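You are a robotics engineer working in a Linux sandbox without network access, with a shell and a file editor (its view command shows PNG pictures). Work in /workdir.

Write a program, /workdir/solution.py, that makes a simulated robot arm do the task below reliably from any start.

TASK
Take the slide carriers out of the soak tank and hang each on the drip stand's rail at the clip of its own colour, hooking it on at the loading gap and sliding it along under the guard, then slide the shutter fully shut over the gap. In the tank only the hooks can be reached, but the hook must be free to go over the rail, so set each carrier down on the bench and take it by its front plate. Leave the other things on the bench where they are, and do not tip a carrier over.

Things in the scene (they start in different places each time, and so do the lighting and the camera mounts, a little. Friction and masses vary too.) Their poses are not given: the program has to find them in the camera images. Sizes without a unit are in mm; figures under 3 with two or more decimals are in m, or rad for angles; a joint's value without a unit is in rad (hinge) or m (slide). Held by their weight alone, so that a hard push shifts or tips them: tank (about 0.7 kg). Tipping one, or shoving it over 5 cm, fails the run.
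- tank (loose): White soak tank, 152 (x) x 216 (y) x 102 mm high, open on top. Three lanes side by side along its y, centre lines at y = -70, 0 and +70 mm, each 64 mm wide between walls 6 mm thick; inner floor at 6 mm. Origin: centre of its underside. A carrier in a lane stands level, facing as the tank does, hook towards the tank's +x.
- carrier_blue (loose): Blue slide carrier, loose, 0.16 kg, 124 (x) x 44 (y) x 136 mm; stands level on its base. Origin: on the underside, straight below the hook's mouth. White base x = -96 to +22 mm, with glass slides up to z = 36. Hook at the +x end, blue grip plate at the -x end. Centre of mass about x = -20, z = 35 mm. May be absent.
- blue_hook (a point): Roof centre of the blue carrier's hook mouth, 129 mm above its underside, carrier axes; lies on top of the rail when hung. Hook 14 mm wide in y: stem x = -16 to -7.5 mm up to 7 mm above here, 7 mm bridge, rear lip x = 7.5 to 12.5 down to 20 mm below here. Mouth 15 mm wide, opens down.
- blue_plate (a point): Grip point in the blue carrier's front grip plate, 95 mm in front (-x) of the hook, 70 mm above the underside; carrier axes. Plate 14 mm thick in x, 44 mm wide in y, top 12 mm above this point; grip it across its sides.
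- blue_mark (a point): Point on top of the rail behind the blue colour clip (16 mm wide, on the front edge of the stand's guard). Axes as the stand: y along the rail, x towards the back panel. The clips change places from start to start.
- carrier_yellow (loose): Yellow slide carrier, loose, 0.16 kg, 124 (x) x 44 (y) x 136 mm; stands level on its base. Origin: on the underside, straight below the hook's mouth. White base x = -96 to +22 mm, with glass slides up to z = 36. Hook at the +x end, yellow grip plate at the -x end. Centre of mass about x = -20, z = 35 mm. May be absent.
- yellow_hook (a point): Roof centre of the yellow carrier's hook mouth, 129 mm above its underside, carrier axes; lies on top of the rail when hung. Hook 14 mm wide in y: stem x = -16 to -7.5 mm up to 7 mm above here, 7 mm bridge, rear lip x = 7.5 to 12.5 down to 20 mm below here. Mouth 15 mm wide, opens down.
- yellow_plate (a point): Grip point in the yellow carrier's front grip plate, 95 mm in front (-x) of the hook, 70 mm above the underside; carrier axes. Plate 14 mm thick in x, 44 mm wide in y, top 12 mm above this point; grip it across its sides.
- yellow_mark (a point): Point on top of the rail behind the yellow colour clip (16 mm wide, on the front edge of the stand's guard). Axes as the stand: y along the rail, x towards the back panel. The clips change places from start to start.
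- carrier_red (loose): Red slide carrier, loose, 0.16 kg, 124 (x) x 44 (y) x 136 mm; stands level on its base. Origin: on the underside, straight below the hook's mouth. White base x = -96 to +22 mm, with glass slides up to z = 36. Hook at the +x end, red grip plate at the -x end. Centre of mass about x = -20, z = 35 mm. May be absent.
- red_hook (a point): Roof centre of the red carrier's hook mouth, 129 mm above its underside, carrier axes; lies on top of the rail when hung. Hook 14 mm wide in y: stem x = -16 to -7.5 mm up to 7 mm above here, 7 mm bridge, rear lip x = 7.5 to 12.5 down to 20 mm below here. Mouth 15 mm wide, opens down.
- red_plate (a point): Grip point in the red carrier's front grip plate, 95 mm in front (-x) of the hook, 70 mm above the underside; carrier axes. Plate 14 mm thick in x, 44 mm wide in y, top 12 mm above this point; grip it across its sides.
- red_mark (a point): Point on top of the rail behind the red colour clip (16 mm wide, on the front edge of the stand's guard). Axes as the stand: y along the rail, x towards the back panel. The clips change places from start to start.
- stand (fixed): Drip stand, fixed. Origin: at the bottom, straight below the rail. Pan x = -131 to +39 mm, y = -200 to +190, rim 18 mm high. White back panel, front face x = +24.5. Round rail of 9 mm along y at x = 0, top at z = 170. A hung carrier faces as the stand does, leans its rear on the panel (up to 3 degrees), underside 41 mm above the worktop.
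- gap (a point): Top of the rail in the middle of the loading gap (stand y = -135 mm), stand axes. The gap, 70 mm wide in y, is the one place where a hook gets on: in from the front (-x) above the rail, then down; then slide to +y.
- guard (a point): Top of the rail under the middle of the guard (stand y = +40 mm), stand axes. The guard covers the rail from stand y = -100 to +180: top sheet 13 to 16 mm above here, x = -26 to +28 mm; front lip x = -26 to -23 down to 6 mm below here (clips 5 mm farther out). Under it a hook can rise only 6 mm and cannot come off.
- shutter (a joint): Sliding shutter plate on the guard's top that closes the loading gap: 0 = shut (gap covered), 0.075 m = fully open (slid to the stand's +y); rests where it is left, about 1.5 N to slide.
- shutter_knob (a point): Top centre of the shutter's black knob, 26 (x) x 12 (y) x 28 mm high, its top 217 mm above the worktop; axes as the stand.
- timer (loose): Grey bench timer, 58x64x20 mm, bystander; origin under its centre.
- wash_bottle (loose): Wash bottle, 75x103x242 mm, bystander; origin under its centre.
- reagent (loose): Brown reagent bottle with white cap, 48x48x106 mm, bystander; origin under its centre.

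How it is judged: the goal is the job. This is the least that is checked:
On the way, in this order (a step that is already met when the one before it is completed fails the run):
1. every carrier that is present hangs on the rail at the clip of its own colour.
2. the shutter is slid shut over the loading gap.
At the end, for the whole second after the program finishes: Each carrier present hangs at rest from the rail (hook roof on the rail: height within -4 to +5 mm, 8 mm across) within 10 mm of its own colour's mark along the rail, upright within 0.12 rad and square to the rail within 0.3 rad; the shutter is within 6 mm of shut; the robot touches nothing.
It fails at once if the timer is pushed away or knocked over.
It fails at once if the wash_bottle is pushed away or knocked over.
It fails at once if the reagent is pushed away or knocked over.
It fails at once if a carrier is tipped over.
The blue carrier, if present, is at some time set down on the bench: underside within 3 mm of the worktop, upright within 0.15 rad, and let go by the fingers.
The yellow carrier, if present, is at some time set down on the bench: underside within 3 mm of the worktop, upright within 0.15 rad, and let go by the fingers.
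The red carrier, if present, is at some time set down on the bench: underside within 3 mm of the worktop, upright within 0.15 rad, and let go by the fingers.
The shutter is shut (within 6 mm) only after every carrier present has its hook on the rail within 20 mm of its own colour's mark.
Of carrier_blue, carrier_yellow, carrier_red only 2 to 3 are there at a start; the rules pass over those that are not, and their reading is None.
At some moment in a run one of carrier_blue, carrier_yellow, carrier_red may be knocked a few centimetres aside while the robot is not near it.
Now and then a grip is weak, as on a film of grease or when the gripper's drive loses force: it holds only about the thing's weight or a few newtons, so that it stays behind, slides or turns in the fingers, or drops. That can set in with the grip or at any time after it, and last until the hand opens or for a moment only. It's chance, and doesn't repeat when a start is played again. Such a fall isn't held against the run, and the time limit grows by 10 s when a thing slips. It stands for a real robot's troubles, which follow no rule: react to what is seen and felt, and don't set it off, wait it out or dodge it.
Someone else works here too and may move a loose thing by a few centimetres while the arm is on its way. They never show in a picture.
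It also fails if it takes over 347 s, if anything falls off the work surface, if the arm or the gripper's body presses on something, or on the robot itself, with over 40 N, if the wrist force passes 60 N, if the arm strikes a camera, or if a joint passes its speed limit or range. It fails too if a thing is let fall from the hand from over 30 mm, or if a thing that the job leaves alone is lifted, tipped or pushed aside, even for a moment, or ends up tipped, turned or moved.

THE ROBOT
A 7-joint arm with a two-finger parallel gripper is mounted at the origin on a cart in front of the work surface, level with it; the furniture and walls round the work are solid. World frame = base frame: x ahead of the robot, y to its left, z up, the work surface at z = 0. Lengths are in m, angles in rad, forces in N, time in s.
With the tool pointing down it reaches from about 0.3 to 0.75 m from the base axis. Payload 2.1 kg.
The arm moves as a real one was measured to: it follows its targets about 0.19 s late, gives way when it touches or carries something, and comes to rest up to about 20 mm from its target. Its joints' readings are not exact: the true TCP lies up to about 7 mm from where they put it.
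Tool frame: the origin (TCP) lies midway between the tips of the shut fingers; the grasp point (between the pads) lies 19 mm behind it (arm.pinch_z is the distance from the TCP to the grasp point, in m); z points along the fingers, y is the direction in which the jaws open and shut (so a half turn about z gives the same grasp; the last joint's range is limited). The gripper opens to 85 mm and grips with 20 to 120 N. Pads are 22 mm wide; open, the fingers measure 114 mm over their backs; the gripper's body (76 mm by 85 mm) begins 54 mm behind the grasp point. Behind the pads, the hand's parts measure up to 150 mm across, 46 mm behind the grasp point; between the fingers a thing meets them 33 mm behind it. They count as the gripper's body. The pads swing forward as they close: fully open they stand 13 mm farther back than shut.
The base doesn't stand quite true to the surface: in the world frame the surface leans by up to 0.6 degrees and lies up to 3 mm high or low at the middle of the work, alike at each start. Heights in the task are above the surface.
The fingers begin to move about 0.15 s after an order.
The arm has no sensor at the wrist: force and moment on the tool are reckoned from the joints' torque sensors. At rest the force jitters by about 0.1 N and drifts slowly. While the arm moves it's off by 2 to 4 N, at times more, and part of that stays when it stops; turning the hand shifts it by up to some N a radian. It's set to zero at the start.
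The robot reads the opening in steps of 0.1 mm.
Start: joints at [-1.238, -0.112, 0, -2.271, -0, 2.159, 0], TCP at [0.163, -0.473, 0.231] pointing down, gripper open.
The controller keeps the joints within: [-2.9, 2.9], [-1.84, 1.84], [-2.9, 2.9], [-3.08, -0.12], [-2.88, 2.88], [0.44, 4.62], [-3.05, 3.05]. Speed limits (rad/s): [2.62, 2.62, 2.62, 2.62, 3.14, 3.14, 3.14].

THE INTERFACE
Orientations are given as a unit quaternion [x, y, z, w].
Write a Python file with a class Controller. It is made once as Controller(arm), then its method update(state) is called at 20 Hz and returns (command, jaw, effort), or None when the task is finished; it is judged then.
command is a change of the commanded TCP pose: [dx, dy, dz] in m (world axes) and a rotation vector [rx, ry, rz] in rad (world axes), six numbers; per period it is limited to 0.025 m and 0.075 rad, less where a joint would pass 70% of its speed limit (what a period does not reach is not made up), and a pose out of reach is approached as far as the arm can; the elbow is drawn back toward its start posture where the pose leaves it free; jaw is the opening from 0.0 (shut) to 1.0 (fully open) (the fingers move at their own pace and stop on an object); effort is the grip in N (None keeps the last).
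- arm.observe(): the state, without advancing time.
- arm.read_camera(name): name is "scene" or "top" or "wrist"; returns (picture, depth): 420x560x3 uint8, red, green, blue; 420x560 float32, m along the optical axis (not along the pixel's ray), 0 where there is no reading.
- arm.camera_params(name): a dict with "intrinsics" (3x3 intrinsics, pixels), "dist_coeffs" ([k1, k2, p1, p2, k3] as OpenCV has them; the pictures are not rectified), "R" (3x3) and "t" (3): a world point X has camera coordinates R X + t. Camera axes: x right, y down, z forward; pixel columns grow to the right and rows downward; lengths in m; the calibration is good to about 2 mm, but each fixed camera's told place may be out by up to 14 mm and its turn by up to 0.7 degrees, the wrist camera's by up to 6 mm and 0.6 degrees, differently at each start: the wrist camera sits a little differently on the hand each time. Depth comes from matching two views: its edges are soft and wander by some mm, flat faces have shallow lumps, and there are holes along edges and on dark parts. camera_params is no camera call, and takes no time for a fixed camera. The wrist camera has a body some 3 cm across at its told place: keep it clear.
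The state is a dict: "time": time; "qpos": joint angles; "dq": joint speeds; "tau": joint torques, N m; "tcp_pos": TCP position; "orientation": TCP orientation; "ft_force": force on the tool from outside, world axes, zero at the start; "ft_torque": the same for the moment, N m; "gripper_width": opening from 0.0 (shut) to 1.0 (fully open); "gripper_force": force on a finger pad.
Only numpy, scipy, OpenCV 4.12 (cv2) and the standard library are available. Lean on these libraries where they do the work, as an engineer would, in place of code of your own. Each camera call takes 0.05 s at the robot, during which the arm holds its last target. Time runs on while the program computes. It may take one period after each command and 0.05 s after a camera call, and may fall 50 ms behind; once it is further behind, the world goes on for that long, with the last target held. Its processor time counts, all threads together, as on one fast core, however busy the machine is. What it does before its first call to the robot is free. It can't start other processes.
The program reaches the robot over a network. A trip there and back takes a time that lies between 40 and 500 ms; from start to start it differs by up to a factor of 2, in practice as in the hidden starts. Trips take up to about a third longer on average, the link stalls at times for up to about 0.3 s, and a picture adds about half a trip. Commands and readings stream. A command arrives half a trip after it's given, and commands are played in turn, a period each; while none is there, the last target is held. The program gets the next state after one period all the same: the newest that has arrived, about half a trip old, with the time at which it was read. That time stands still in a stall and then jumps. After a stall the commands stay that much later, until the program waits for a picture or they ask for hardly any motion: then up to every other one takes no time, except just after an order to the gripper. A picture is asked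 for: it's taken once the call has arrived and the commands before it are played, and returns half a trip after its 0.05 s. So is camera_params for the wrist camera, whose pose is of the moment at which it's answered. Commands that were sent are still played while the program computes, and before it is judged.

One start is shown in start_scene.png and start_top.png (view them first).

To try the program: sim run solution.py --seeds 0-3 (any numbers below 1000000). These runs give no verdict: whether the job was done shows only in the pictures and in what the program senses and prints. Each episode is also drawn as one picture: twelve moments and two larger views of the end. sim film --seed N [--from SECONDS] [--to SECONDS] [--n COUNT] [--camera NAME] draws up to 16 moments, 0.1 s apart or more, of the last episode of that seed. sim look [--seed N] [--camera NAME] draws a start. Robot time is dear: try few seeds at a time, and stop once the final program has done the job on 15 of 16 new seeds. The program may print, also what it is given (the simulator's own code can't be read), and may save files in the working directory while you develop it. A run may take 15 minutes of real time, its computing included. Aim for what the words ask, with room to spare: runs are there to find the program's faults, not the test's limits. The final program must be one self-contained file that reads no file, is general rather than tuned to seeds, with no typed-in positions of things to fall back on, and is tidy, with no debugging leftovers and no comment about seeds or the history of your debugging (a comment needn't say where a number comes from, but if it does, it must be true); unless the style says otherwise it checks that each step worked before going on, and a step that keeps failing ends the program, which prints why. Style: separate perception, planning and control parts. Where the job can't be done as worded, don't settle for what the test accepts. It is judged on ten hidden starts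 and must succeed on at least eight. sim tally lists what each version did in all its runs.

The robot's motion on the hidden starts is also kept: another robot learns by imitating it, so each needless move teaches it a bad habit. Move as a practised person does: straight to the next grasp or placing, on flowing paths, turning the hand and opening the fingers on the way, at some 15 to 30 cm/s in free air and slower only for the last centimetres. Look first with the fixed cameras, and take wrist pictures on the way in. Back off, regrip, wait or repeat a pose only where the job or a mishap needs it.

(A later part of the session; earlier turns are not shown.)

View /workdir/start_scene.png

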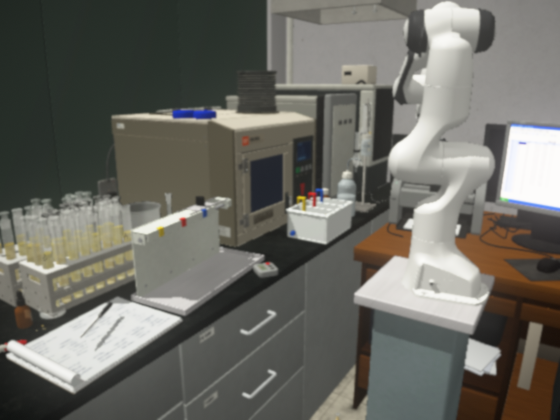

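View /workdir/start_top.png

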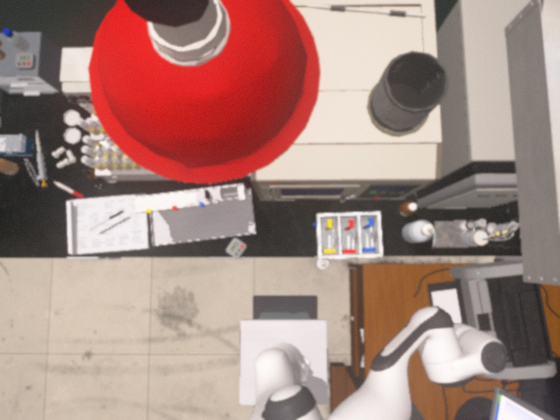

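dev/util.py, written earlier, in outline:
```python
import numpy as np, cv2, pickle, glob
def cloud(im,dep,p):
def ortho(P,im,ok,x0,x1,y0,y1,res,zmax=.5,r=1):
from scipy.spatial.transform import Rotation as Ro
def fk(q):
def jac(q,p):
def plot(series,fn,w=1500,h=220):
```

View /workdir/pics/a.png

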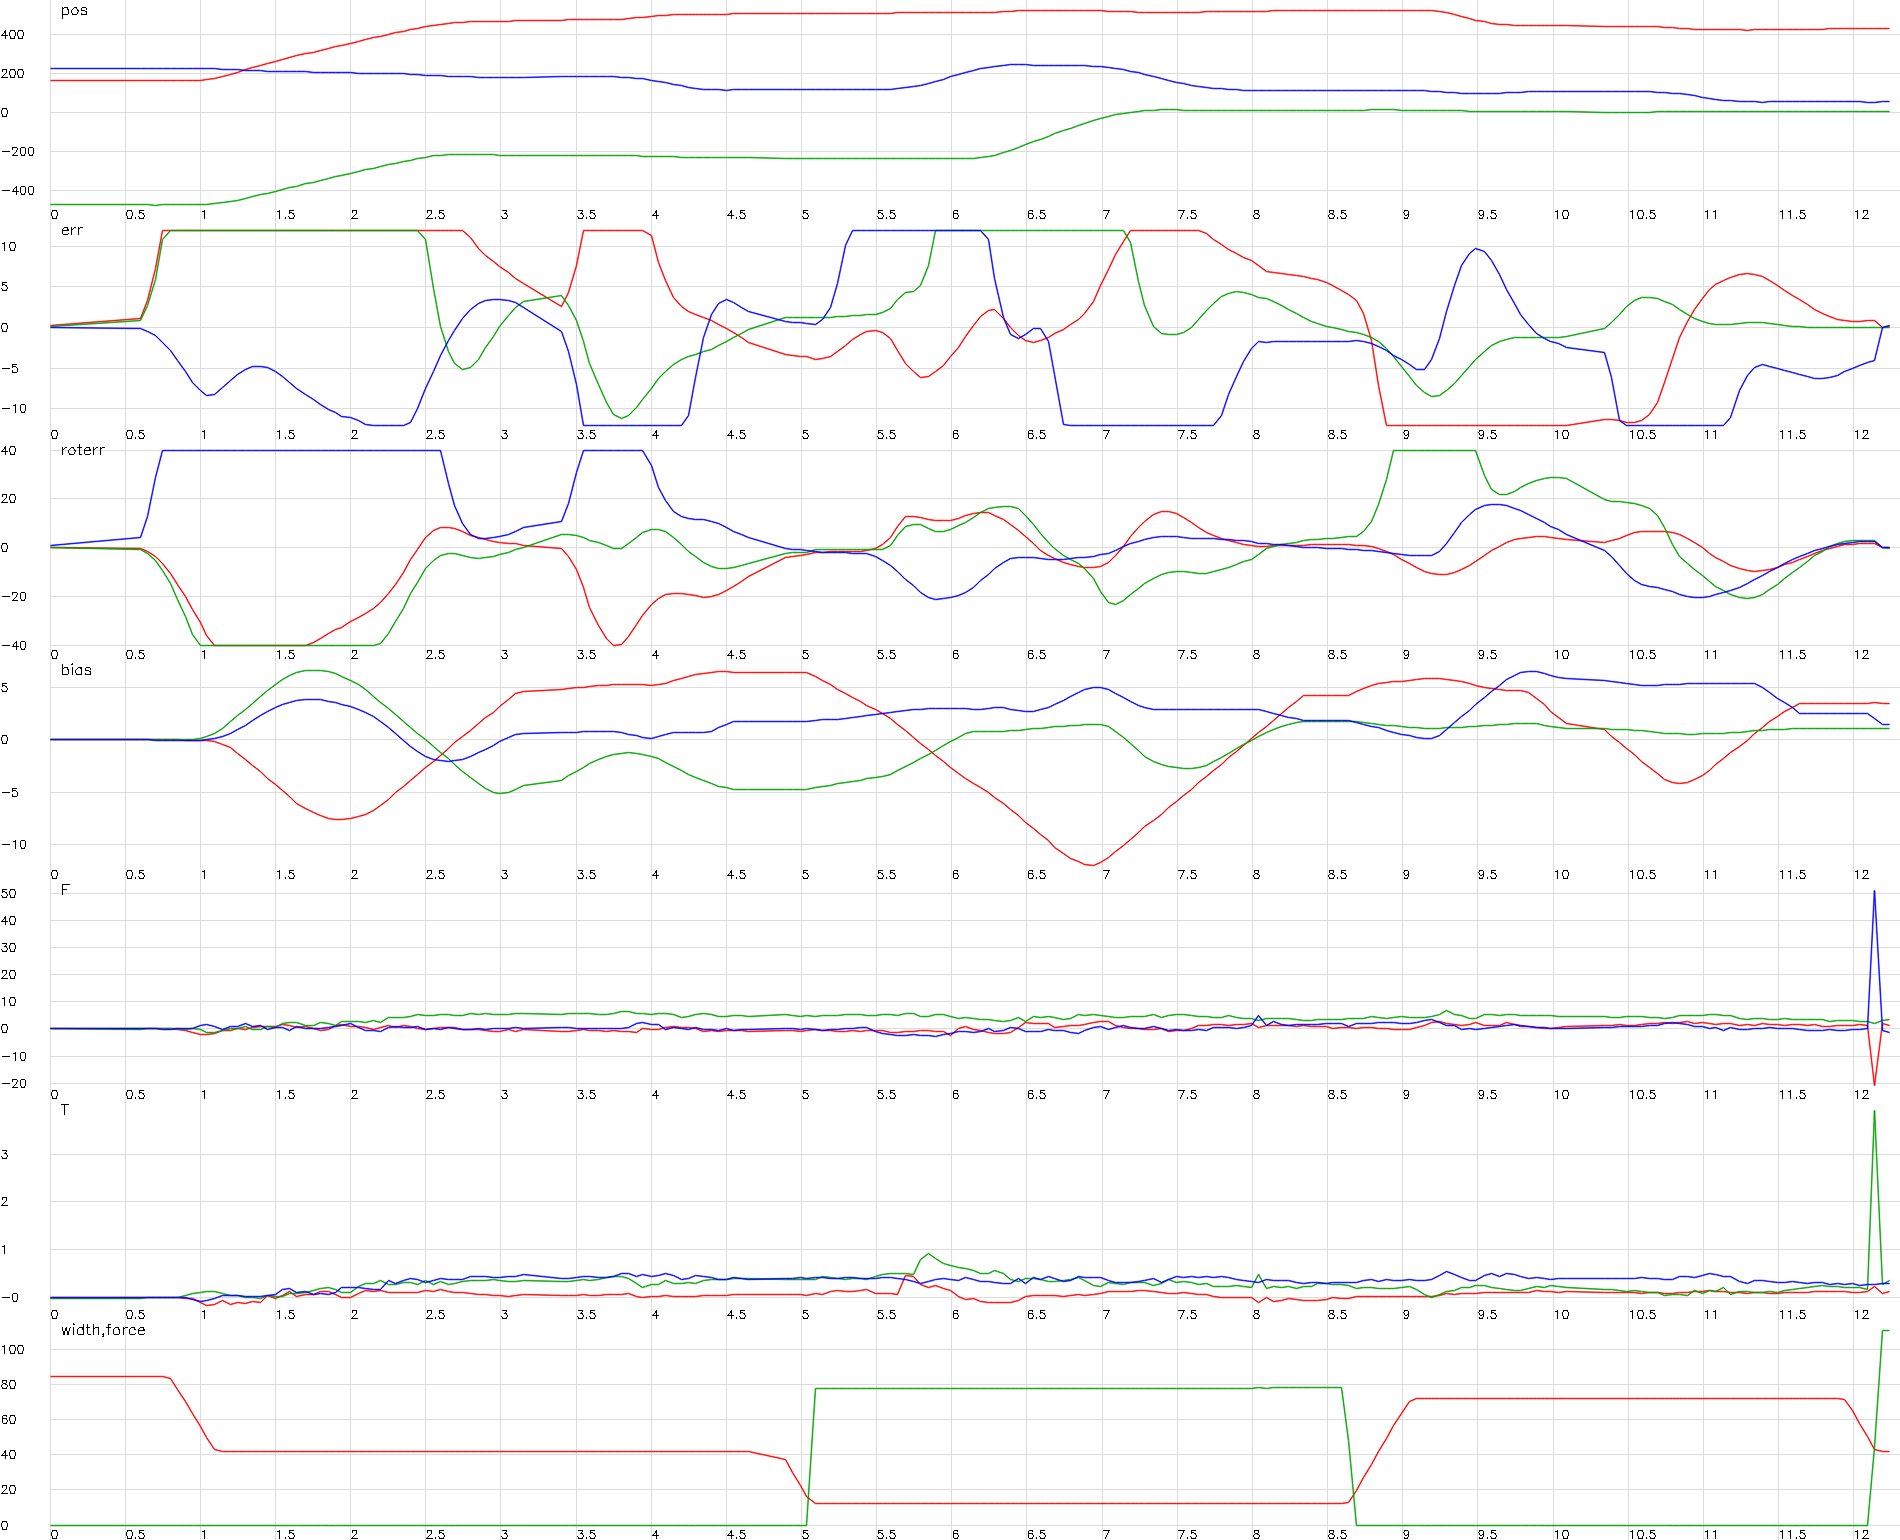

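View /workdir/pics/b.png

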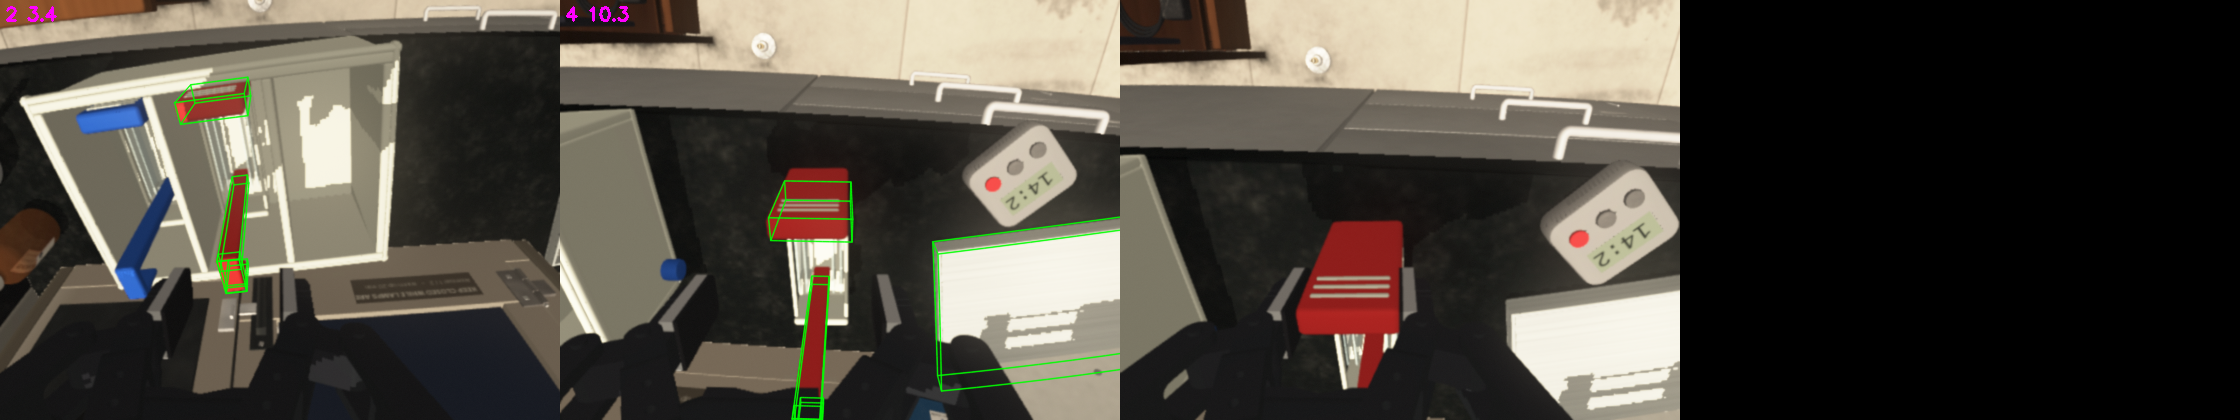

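```bash
cd /workdir/dev; cat > ident.py <<'E'
from util import *
import sys;sys.path.insert(0,'..')
from scipy.optimize import least_squares
np.set_printoptions(precision=3,suppress=True,linewidth=200)
Q0=np.array([-1.238,-0.112,0,-2.271,0,2.159,0])
def tcp(q):
    T=fk(q)[-1].copy();T[:3,3]+=T[:3,2]*.2804;return T
def step(A,B): return np.r_[B[:3,3]-A[:3,3],cv2.Rodrigues(B[:3,:3]@A[:3,:3].T)[0].ravel()]
def P(p,q):
    T=np.eye(4);T[:3,:3]=Ro.from_quat(q).as_matrix();T[:3,3]=p;return T
MS=[5,.65,3.2,3.6,1.2,1.7,2.0]
def mass(q):
    Ts=fk(q);M=np.diag([.3,.3,.3,.3,.1,.1,.08])
    for i,T in enumerate(Ts):
        p=T[:3,3]+(T[:3,2]*(.13 if i==6 else -.1 if i==4 else -.05 if i==2 else 0));J=jac(q,p)[:3].copy();J[:,i+1:]=0;M=M+MS[i]*J.T@J
    return M
def datasets():
    D=[]
    for e in('ex1','ex2'):
        log,_=pickle.load(open('../data/%s.pkl'%e,'rb'));D.append(([l[0] for l in log[:-1]],[P(l[1],l[2]) for l in log[1:]]))
    for f in sorted(glob.glob('../data/r_*'))[:1]:
        S=pickle.load(open(f,'rb'))['states'];S=[s for s in S if s[0]['time']<12];D.append(([s[0] for s in S],[s[2] for s in S]))
    return D
DT=.0125
def prep(S,C):
    t=np.array([s['time'] for s in S]);q=np.array([s['qpos'] for s in S])
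    tc=np.r_[t[1:]-.05,t[-1]];tc=np.maximum(tc,t)
    for i in range(1,len(tc)): tc[i]=max(tc[i],tc[i-1]+.0499)
    tt=np.arange(0,t[-1],DT);qq=np.array([np.interp(tt,t,c) for c in q.T]).T
    Jf=np.array([jac(x,fk(x)[-1]@np.r_[0,0,.107,1][:,None].ravel() [:4][:4].copy() if 0 else (fk(x)[-1]@np.r_[0,0,.107,1])[:3]) for x in qq])
    return dict(t=t,q=q,tc=tc,C=C,tt=tt,Jf=Jf,M=np.array([mass(x) for x in qq]),J=np.array([jac(s['qpos'],s['tcp_pos']) for s in S]),ik={})
def ik(d,kn):
    if kn not in d['ik']:
        q=d['q'][0].copy();out=[]
        for T in d['C']:
            J=jac(q,tcp(q)[:3,3]);Ji=np.linalg.pinv(J);q=q+kn*(np.eye(7)-Ji@J)@(Q0-q)
            for _ in range(2):
                A=tcp(q);q=q+np.linalg.pinv(jac(q,A[:3,3]))@step(A,T)
            out.append(q)
        d['ik'][kn]=np.array(out)
    return d['ik'][kn]
X0=np.r_[40,30,50,25,35,25,10, 4,6,5,5,3,2,1, 400,15,37,2, .5,.8,.5,.8,.5,.5,.3, .13, 1,1,1, 0,0,0]
def sim(d,X,kn):
    B=len(X);qd=ik(d,kn);tt=d['tt']
    QD=np.array([[np.interp(tt-x[25]-x[29+d['i']]*.05,d['tc'],c) for c in qd.T] for x in X]).transpose(2,0,1)
    q=np.tile(d['q'][0],(B,1));v=np.zeros((B,7));out=[];fr=np.zeros((B,7));I=np.eye(7);f=X[:,18:25]
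    for k in range(len(tt)):
        J=d['Jf'][k];A=J[:3].T@J[:3];R=J[3:].T@J[3:]
        K=X[:,:7,None]*I+X[:,14,None,None]*A+X[:,15,None,None]*R
        D=X[:,7:14,None]*I+X[:,16,None,None]*A+X[:,17,None,None]*R
        M=d['M'][k]*X[:,26,None,None]
        H=np.linalg.inv(M+DT*D+DT*DT*K)
        g=J[2]*(X[:,27,None]-1)*5
        v=(H@((M@v[...,None])+DT*(K@(QD[k]-q)[...,None]+g[...,None]+fr[...,None])))[...,0]
        for it in range(2):
            for j in range(7):
                n=np.clip(fr[:,j]-v[:,j]/(H[:,j,j]*DT),-f[:,j],f[:,j]);v=v+H[:,:,j]*(DT*(n-fr[:,j]))[:,None];fr[:,j]=n
        q=q+DT*v;out.append(q)
    out=np.array(out);i=np.clip(d['t']/DT-1,0,len(tt)-1.001);a=(i%1)[:,None,None];i=i.astype(int)
    return out[i]*(1-a)+out[i+1]*a
def res(D,X,kn):
    R=[]
    for d in D:
        e=sim(d,X,kn)-d['q'][:,None];c=np.einsum('tij,tbj->tbi',d['J'],e)*[1,1,1,.25,.25,.25]
        R.append(np.concatenate([c,e*.03],2).transpose(1,0,2).reshape(len(X),-1))
    return np.hstack(R)
if __name__=='__main__':
    D=[prep(*x) for x in datasets()]
    for i,d in enumerate(D): d['i']=i
    for kn in(.02,.05,.1,.2): print(kn,np.std(res(D,X0[None],kn)))
    kn=float(sys.argv[1]);toX=lambda z:np.concatenate([X0[:27]*np.exp(z[...,:27]),X0[27:]+z[...,27:]],-1)
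    w=np.r_[[.02]*7,[.005]*25]
    def F(z): return np.r_[res(D,toX(z)[None],kn)[0],w*z]
    def Jc(z):
        r=res(D,toX(np.vstack([z,z+.02*np.eye(32)])),kn);return np.vstack([((r[1:]-r[0])/.02).T,np.diag(w)])
    r=least_squares(F,np.zeros(32),Jc,loss='soft_l1',f_scale=.002,max_nfev=14);X=toX(r.x)
    print(kn,np.std(r.fun));print(X[:7],X[7:14],X[14:18],X[18:25],X[25:],sep='\n');np.save('X%g.npy'%kn,X)
    S=[]
    for d in D:
        e=sim(d,X[None],kn)[:,0]-d['q'];S+=[('cart',d['t'],np.einsum('tij,tj->ti',d['J'],e)[:,:3]*1e3),('q',d['t'],e)]
    plot(S,'../pics/id%g.png'%kn)
E
export OMP_NUM_THREADS=1; time (for k in 0.03 0.05 0.1; do python3 ident.py $k > id$k.txt & done; wait); cat id0*.txt
```

```text
0.02 0.010431360352807404
0.05 0.010272491334558268
0.1 0.010258418071760634
0.2 0.010258575065682323
0.03 0.008457794743380395
[   0.002  402.09     0.043 1537.63    31.845  138.088    4.459]
[ 59.204   0.335 282.886 476.006   0.272   6.01    0.195]
[1042.456  117.751   49.675   19.883]
[ 0.027 34.503  0.013  7.663 11.684  5.865  0.985]
[ 0.203  3.389 -3.64   1.     0.148 -0.03  -0.259]
0.02 0.010431360352807404
0.05 0.010272491334558268
0.1 0.010258418071760634
0.2 0.010258575065682323
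0.05 0.008159487421986637
[  2.858  52.345   4.779 168.307  25.678  37.882   5.147]
[ 5.612  0.504 31.218 39.552  0.886  1.578  0.314]
[522.552  22.502  62.467   4.549]
[0.825 6.156 0.4   3.552 2.566 1.781 0.469]
[ 0.153  1.839 -0.284  1.    -0.053  0.24  -0.142]
0.02 0.010431360352807404
0.05 0.010272491334558268
0.1 0.010258418071760634
0.2 0.010258575065682323
0.1 0.006930329090580447
[  0.551  35.578   1.194 281.943   3.577  40.134   3.361]
[ 4.694  0.839 26.226 45.824  0.951  0.726  0.308]
[2407.667  141.332   27.586    6.574]
[0.359 5.886 1.659 2.923 1.481 2.132 0.196]
[ 0.302  0.833 -1.477  1.     0.366  0.152 -0.066]

real	0m37.330s
user	1m48.712s
sys	0m0.328s
```

```bash
cd /workdir/dev; cat > id2.py <<'E'
from ident import *
D=[prep(*x) for x in datasets()]
for i,d in enumerate(D): d['i']=i
d=D[0];qs=sim(d,X0[None],.05)[:,0];qd=ik(d,.05)
plot([(str(j),d['t'],np.c_[d['q'][:,j],qs[:,j],qd[:,j]]) for j in range(7)],'../pics/a.png')
E
python3 id2.py
```

View /workdir/pics/a.png

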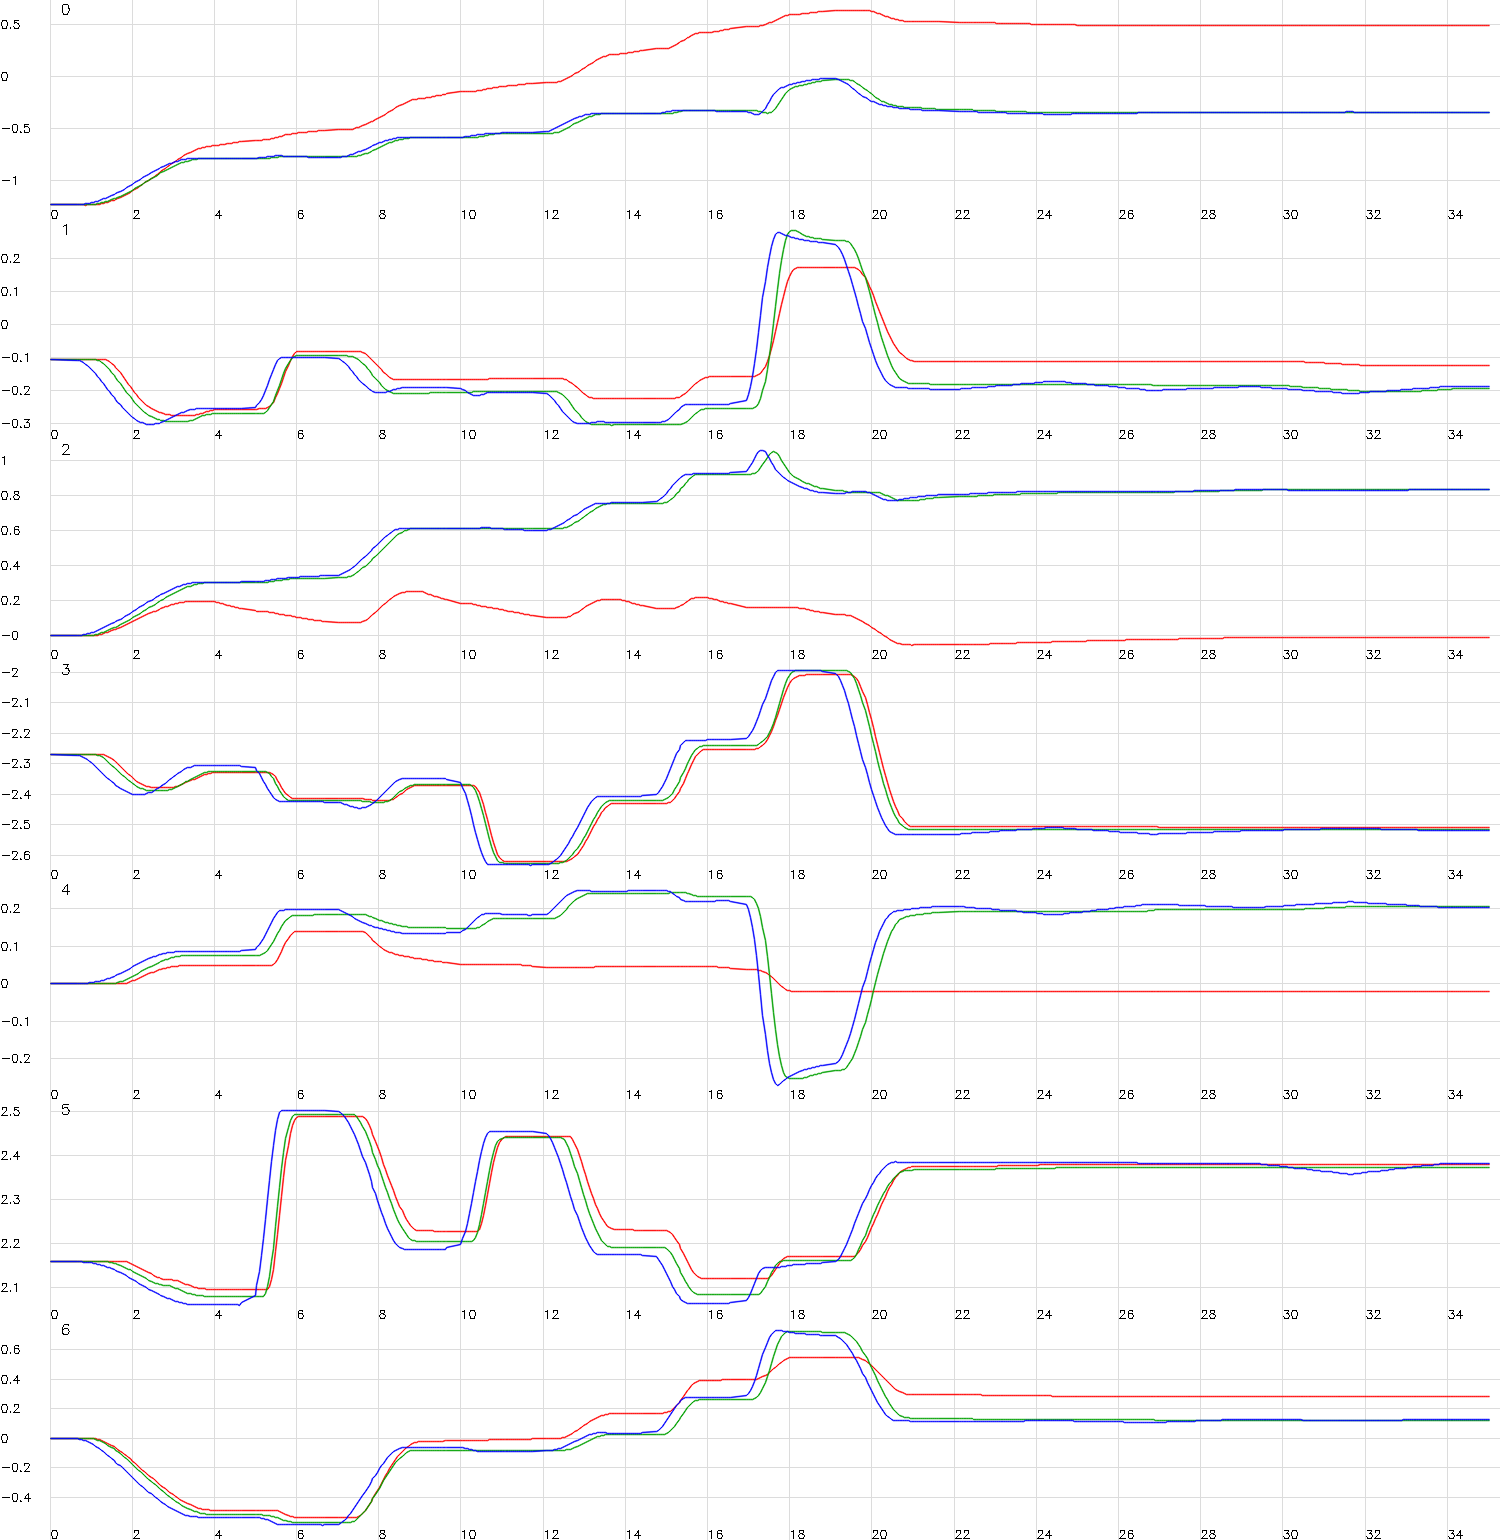

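```bash
cd /workdir/dev; sed -i 's/@(Q0-q)$/@((Q0-q)*[0,1,1,1,1,1,0])/' ident.py; export OMP_NUM_THREADS=1; time (for k in 0.03 0.05 0.1; do python3 ident.py $k > id$k.txt & done; wait); cat id0*.txt
```

View /workdir/pics/id0.05.png

```text
0.02 0.003358907578789693
0.05 0.003231268276902889
0.1 0.0034166689600659828
0.2 0.0035808504104210006
0.03 0.0008497514781650219
[40.272 17.633 53.83  25.125 45.631 19.43  10.834]
[3.917 3.7   6.953 5.679 4.645 1.384 1.133]
[382.439  14.846  33.783   1.835]
[0.556 0.987 0.451 1.067 0.898 0.611 0.456]
[ 0.212  0.88   0.85   1.    -0.074  0.317 -0.102]
0.02 0.003358907578789693
0.05 0.003231268276902889
0.1 0.0034166689600659828
0.2 0.0035808504104210006
0.05 0.0010030248012451275
[35.642 26.744 21.422 34.926 24.828 28.678  9.991]
[5.421 5.658 2.426 8.478 3.08  2.107 1.154]
[568.011  22.904  49.311   2.73 ]
[1.028 1.484 0.77  1.561 0.409 0.924 0.544]
[ 0.208  1.328  0.768  1.    -0.047  0.318 -0.068]
0.02 0.003358907578789693
0.05 0.003231268276902889
0.1 0.0034166689600659828
0.2 0.0035808504104210006
0.1 0.0012609595247449004
[ 8.303 58.735  9.534 94.08  16.752 71.194  2.53 ]
[14.698 14.658 29.651 23.047  0.008  3.903  0.29 ]
[1659.111   96.692  125.542   10.9  ]
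[0.411 3.829 0.288 4.194 0.975 2.85  1.131]
[ 0.221  3.338  0.263  1.    -0.152  0.123 -0.27 ]

real	0m37.028s
user	1m50.190s
sys	0m0.270s
```

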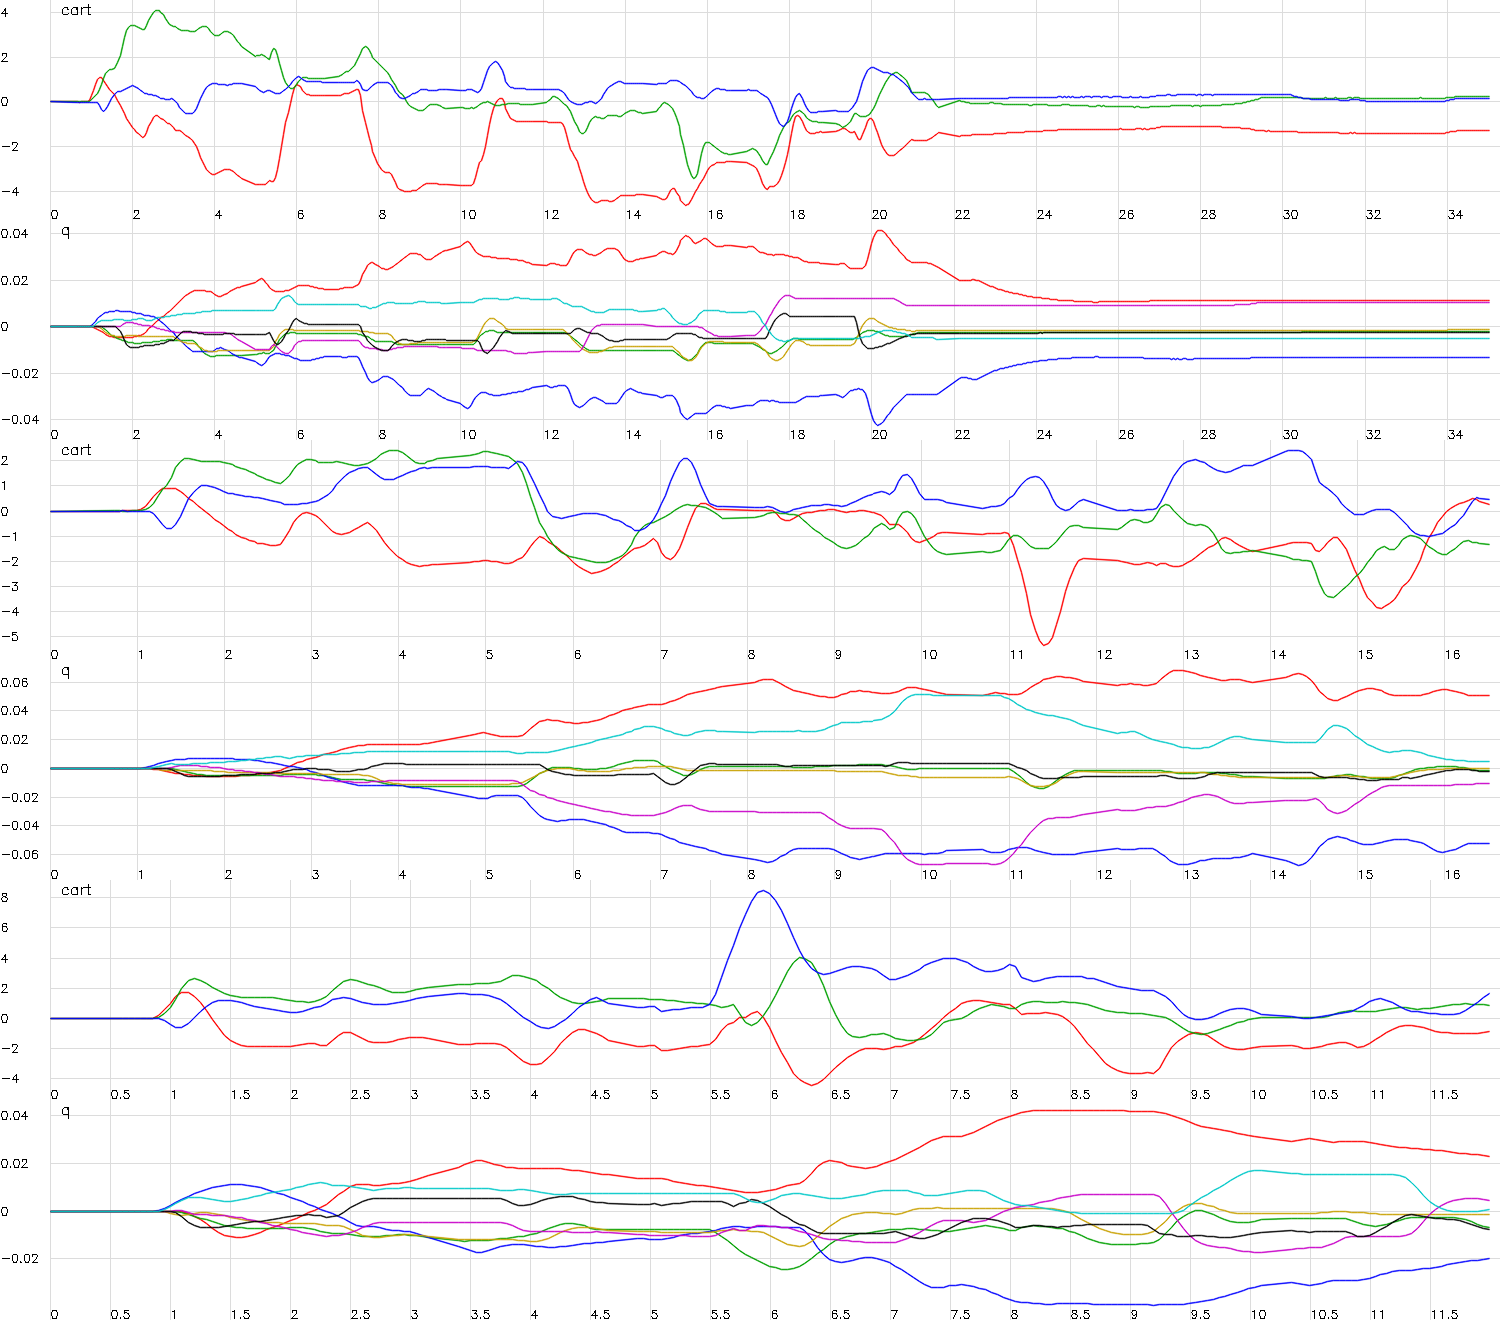

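```bash
cd /workdir/dev; python3 - <<'E'
s=open('ident.py').read()
s=s.replace("q=d['q'][0].copy();out=[]","q=Q0.copy();out=[];off=tcp(Q0)@np.eye(4);o=step(tcp(d['q'][0]),off)")
s=s.replace("            J=jac(q,tcp(q)[:3,3]);Ji","            T=T.copy();T[:3,3]+=o[:3];T[:3,:3]=cv2.Rodrigues(o[3:])[0]@T[:3,:3]\n            J=jac(q,tcp(q)[:3,3]);Ji")
s=s.replace("w=np.r_[[.02]*7,[.005]*25]","w=np.r_[[.3]*7,[.02]*7,[.1]*4,[.005]*21]")
s=s.replace("g=J[2]*(X[:,27,None]-1)*5","g=J[2]*(X[:,27,None]-1)*5+X[:,32:39]")
s=s.replace(".13, 1,1,1, 0,0,0]",".2, 1,1,1, 0,0,0, 0,0,0,0,0,0,0]").replace("np.eye(32)","np.eye(39)").replace("np.zeros(32)","np.zeros(39)")
open('ident.py','w').write(s)
E
export OMP_NUM_THREADS=1; rm id0*.txt; time (for k in 0.02 0.025 0.03 0.035; do python3 ident.py $k > id$k.txt & done; wait); tail -qn 6 id0*.txt
```

View /workdir/pics/id0.03.png

```text
0.02 0.0008861818979812827
[39.832 29.91  49.681 25.998 34.994 24.985 10.011]
[6.359 6.975 5.031 5.23  3.553 2.064 0.981]
[388.183  15.324  35.583   2.005]
[0.593 0.961 0.486 1.035 0.706 0.823 0.454]
[ 0.21   1.004  0.512  1.    -0.089  0.275 -0.167  1.653  0.443 -2.129  0.402 -0.15   0.389 -0.029]
0.025 0.0006445470532377277
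[39.991 29.934 49.876 24.963 35.021 24.996 10.015]
[6.785 6.85  6.077 5.268 3.451 2.087 0.98 ]
[399.077  14.854  36.715   1.999]
[0.614 1.002 0.232 1.029 0.715 0.818 0.444]
[ 0.209  1.038  0.464  1.    -0.067  0.279 -0.16   1.104  0.298 -1.35   0.521 -0.011  0.415 -0.069]
0.03 0.0005122014007667408
[39.993 29.926 49.973 25.06  35.027 24.955 10.064]
[5.032 6.735 5.476 5.417 3.538 1.998 0.973]
[393.306  14.938  34.992   1.99 ]
[0.724 1.012 0.613 1.018 0.722 0.827 0.459]
[ 0.21   1.018  0.454  1.    -0.077  0.265 -0.139  0.398  0.234 -0.66   0.559  0.105  0.424 -0.09 ]
0.035 0.0004893651669065544
[39.996 30.258 49.995 25.056 34.903 24.988 10.009]
[4.59  6.768 5.36  5.513 3.636 2.041 0.969]
[398.351  14.805  35.476   1.999]
[0.726 1.03  0.725 1.033 0.669 0.826 0.442]
[ 0.209  1.042  0.422  1.    -0.075  0.261 -0.129 -0.05   0.171 -0.144  0.627  0.139  0.436 -0.101]

real	0m38.372s
user	2m29.796s
sys	0m0.495s
```

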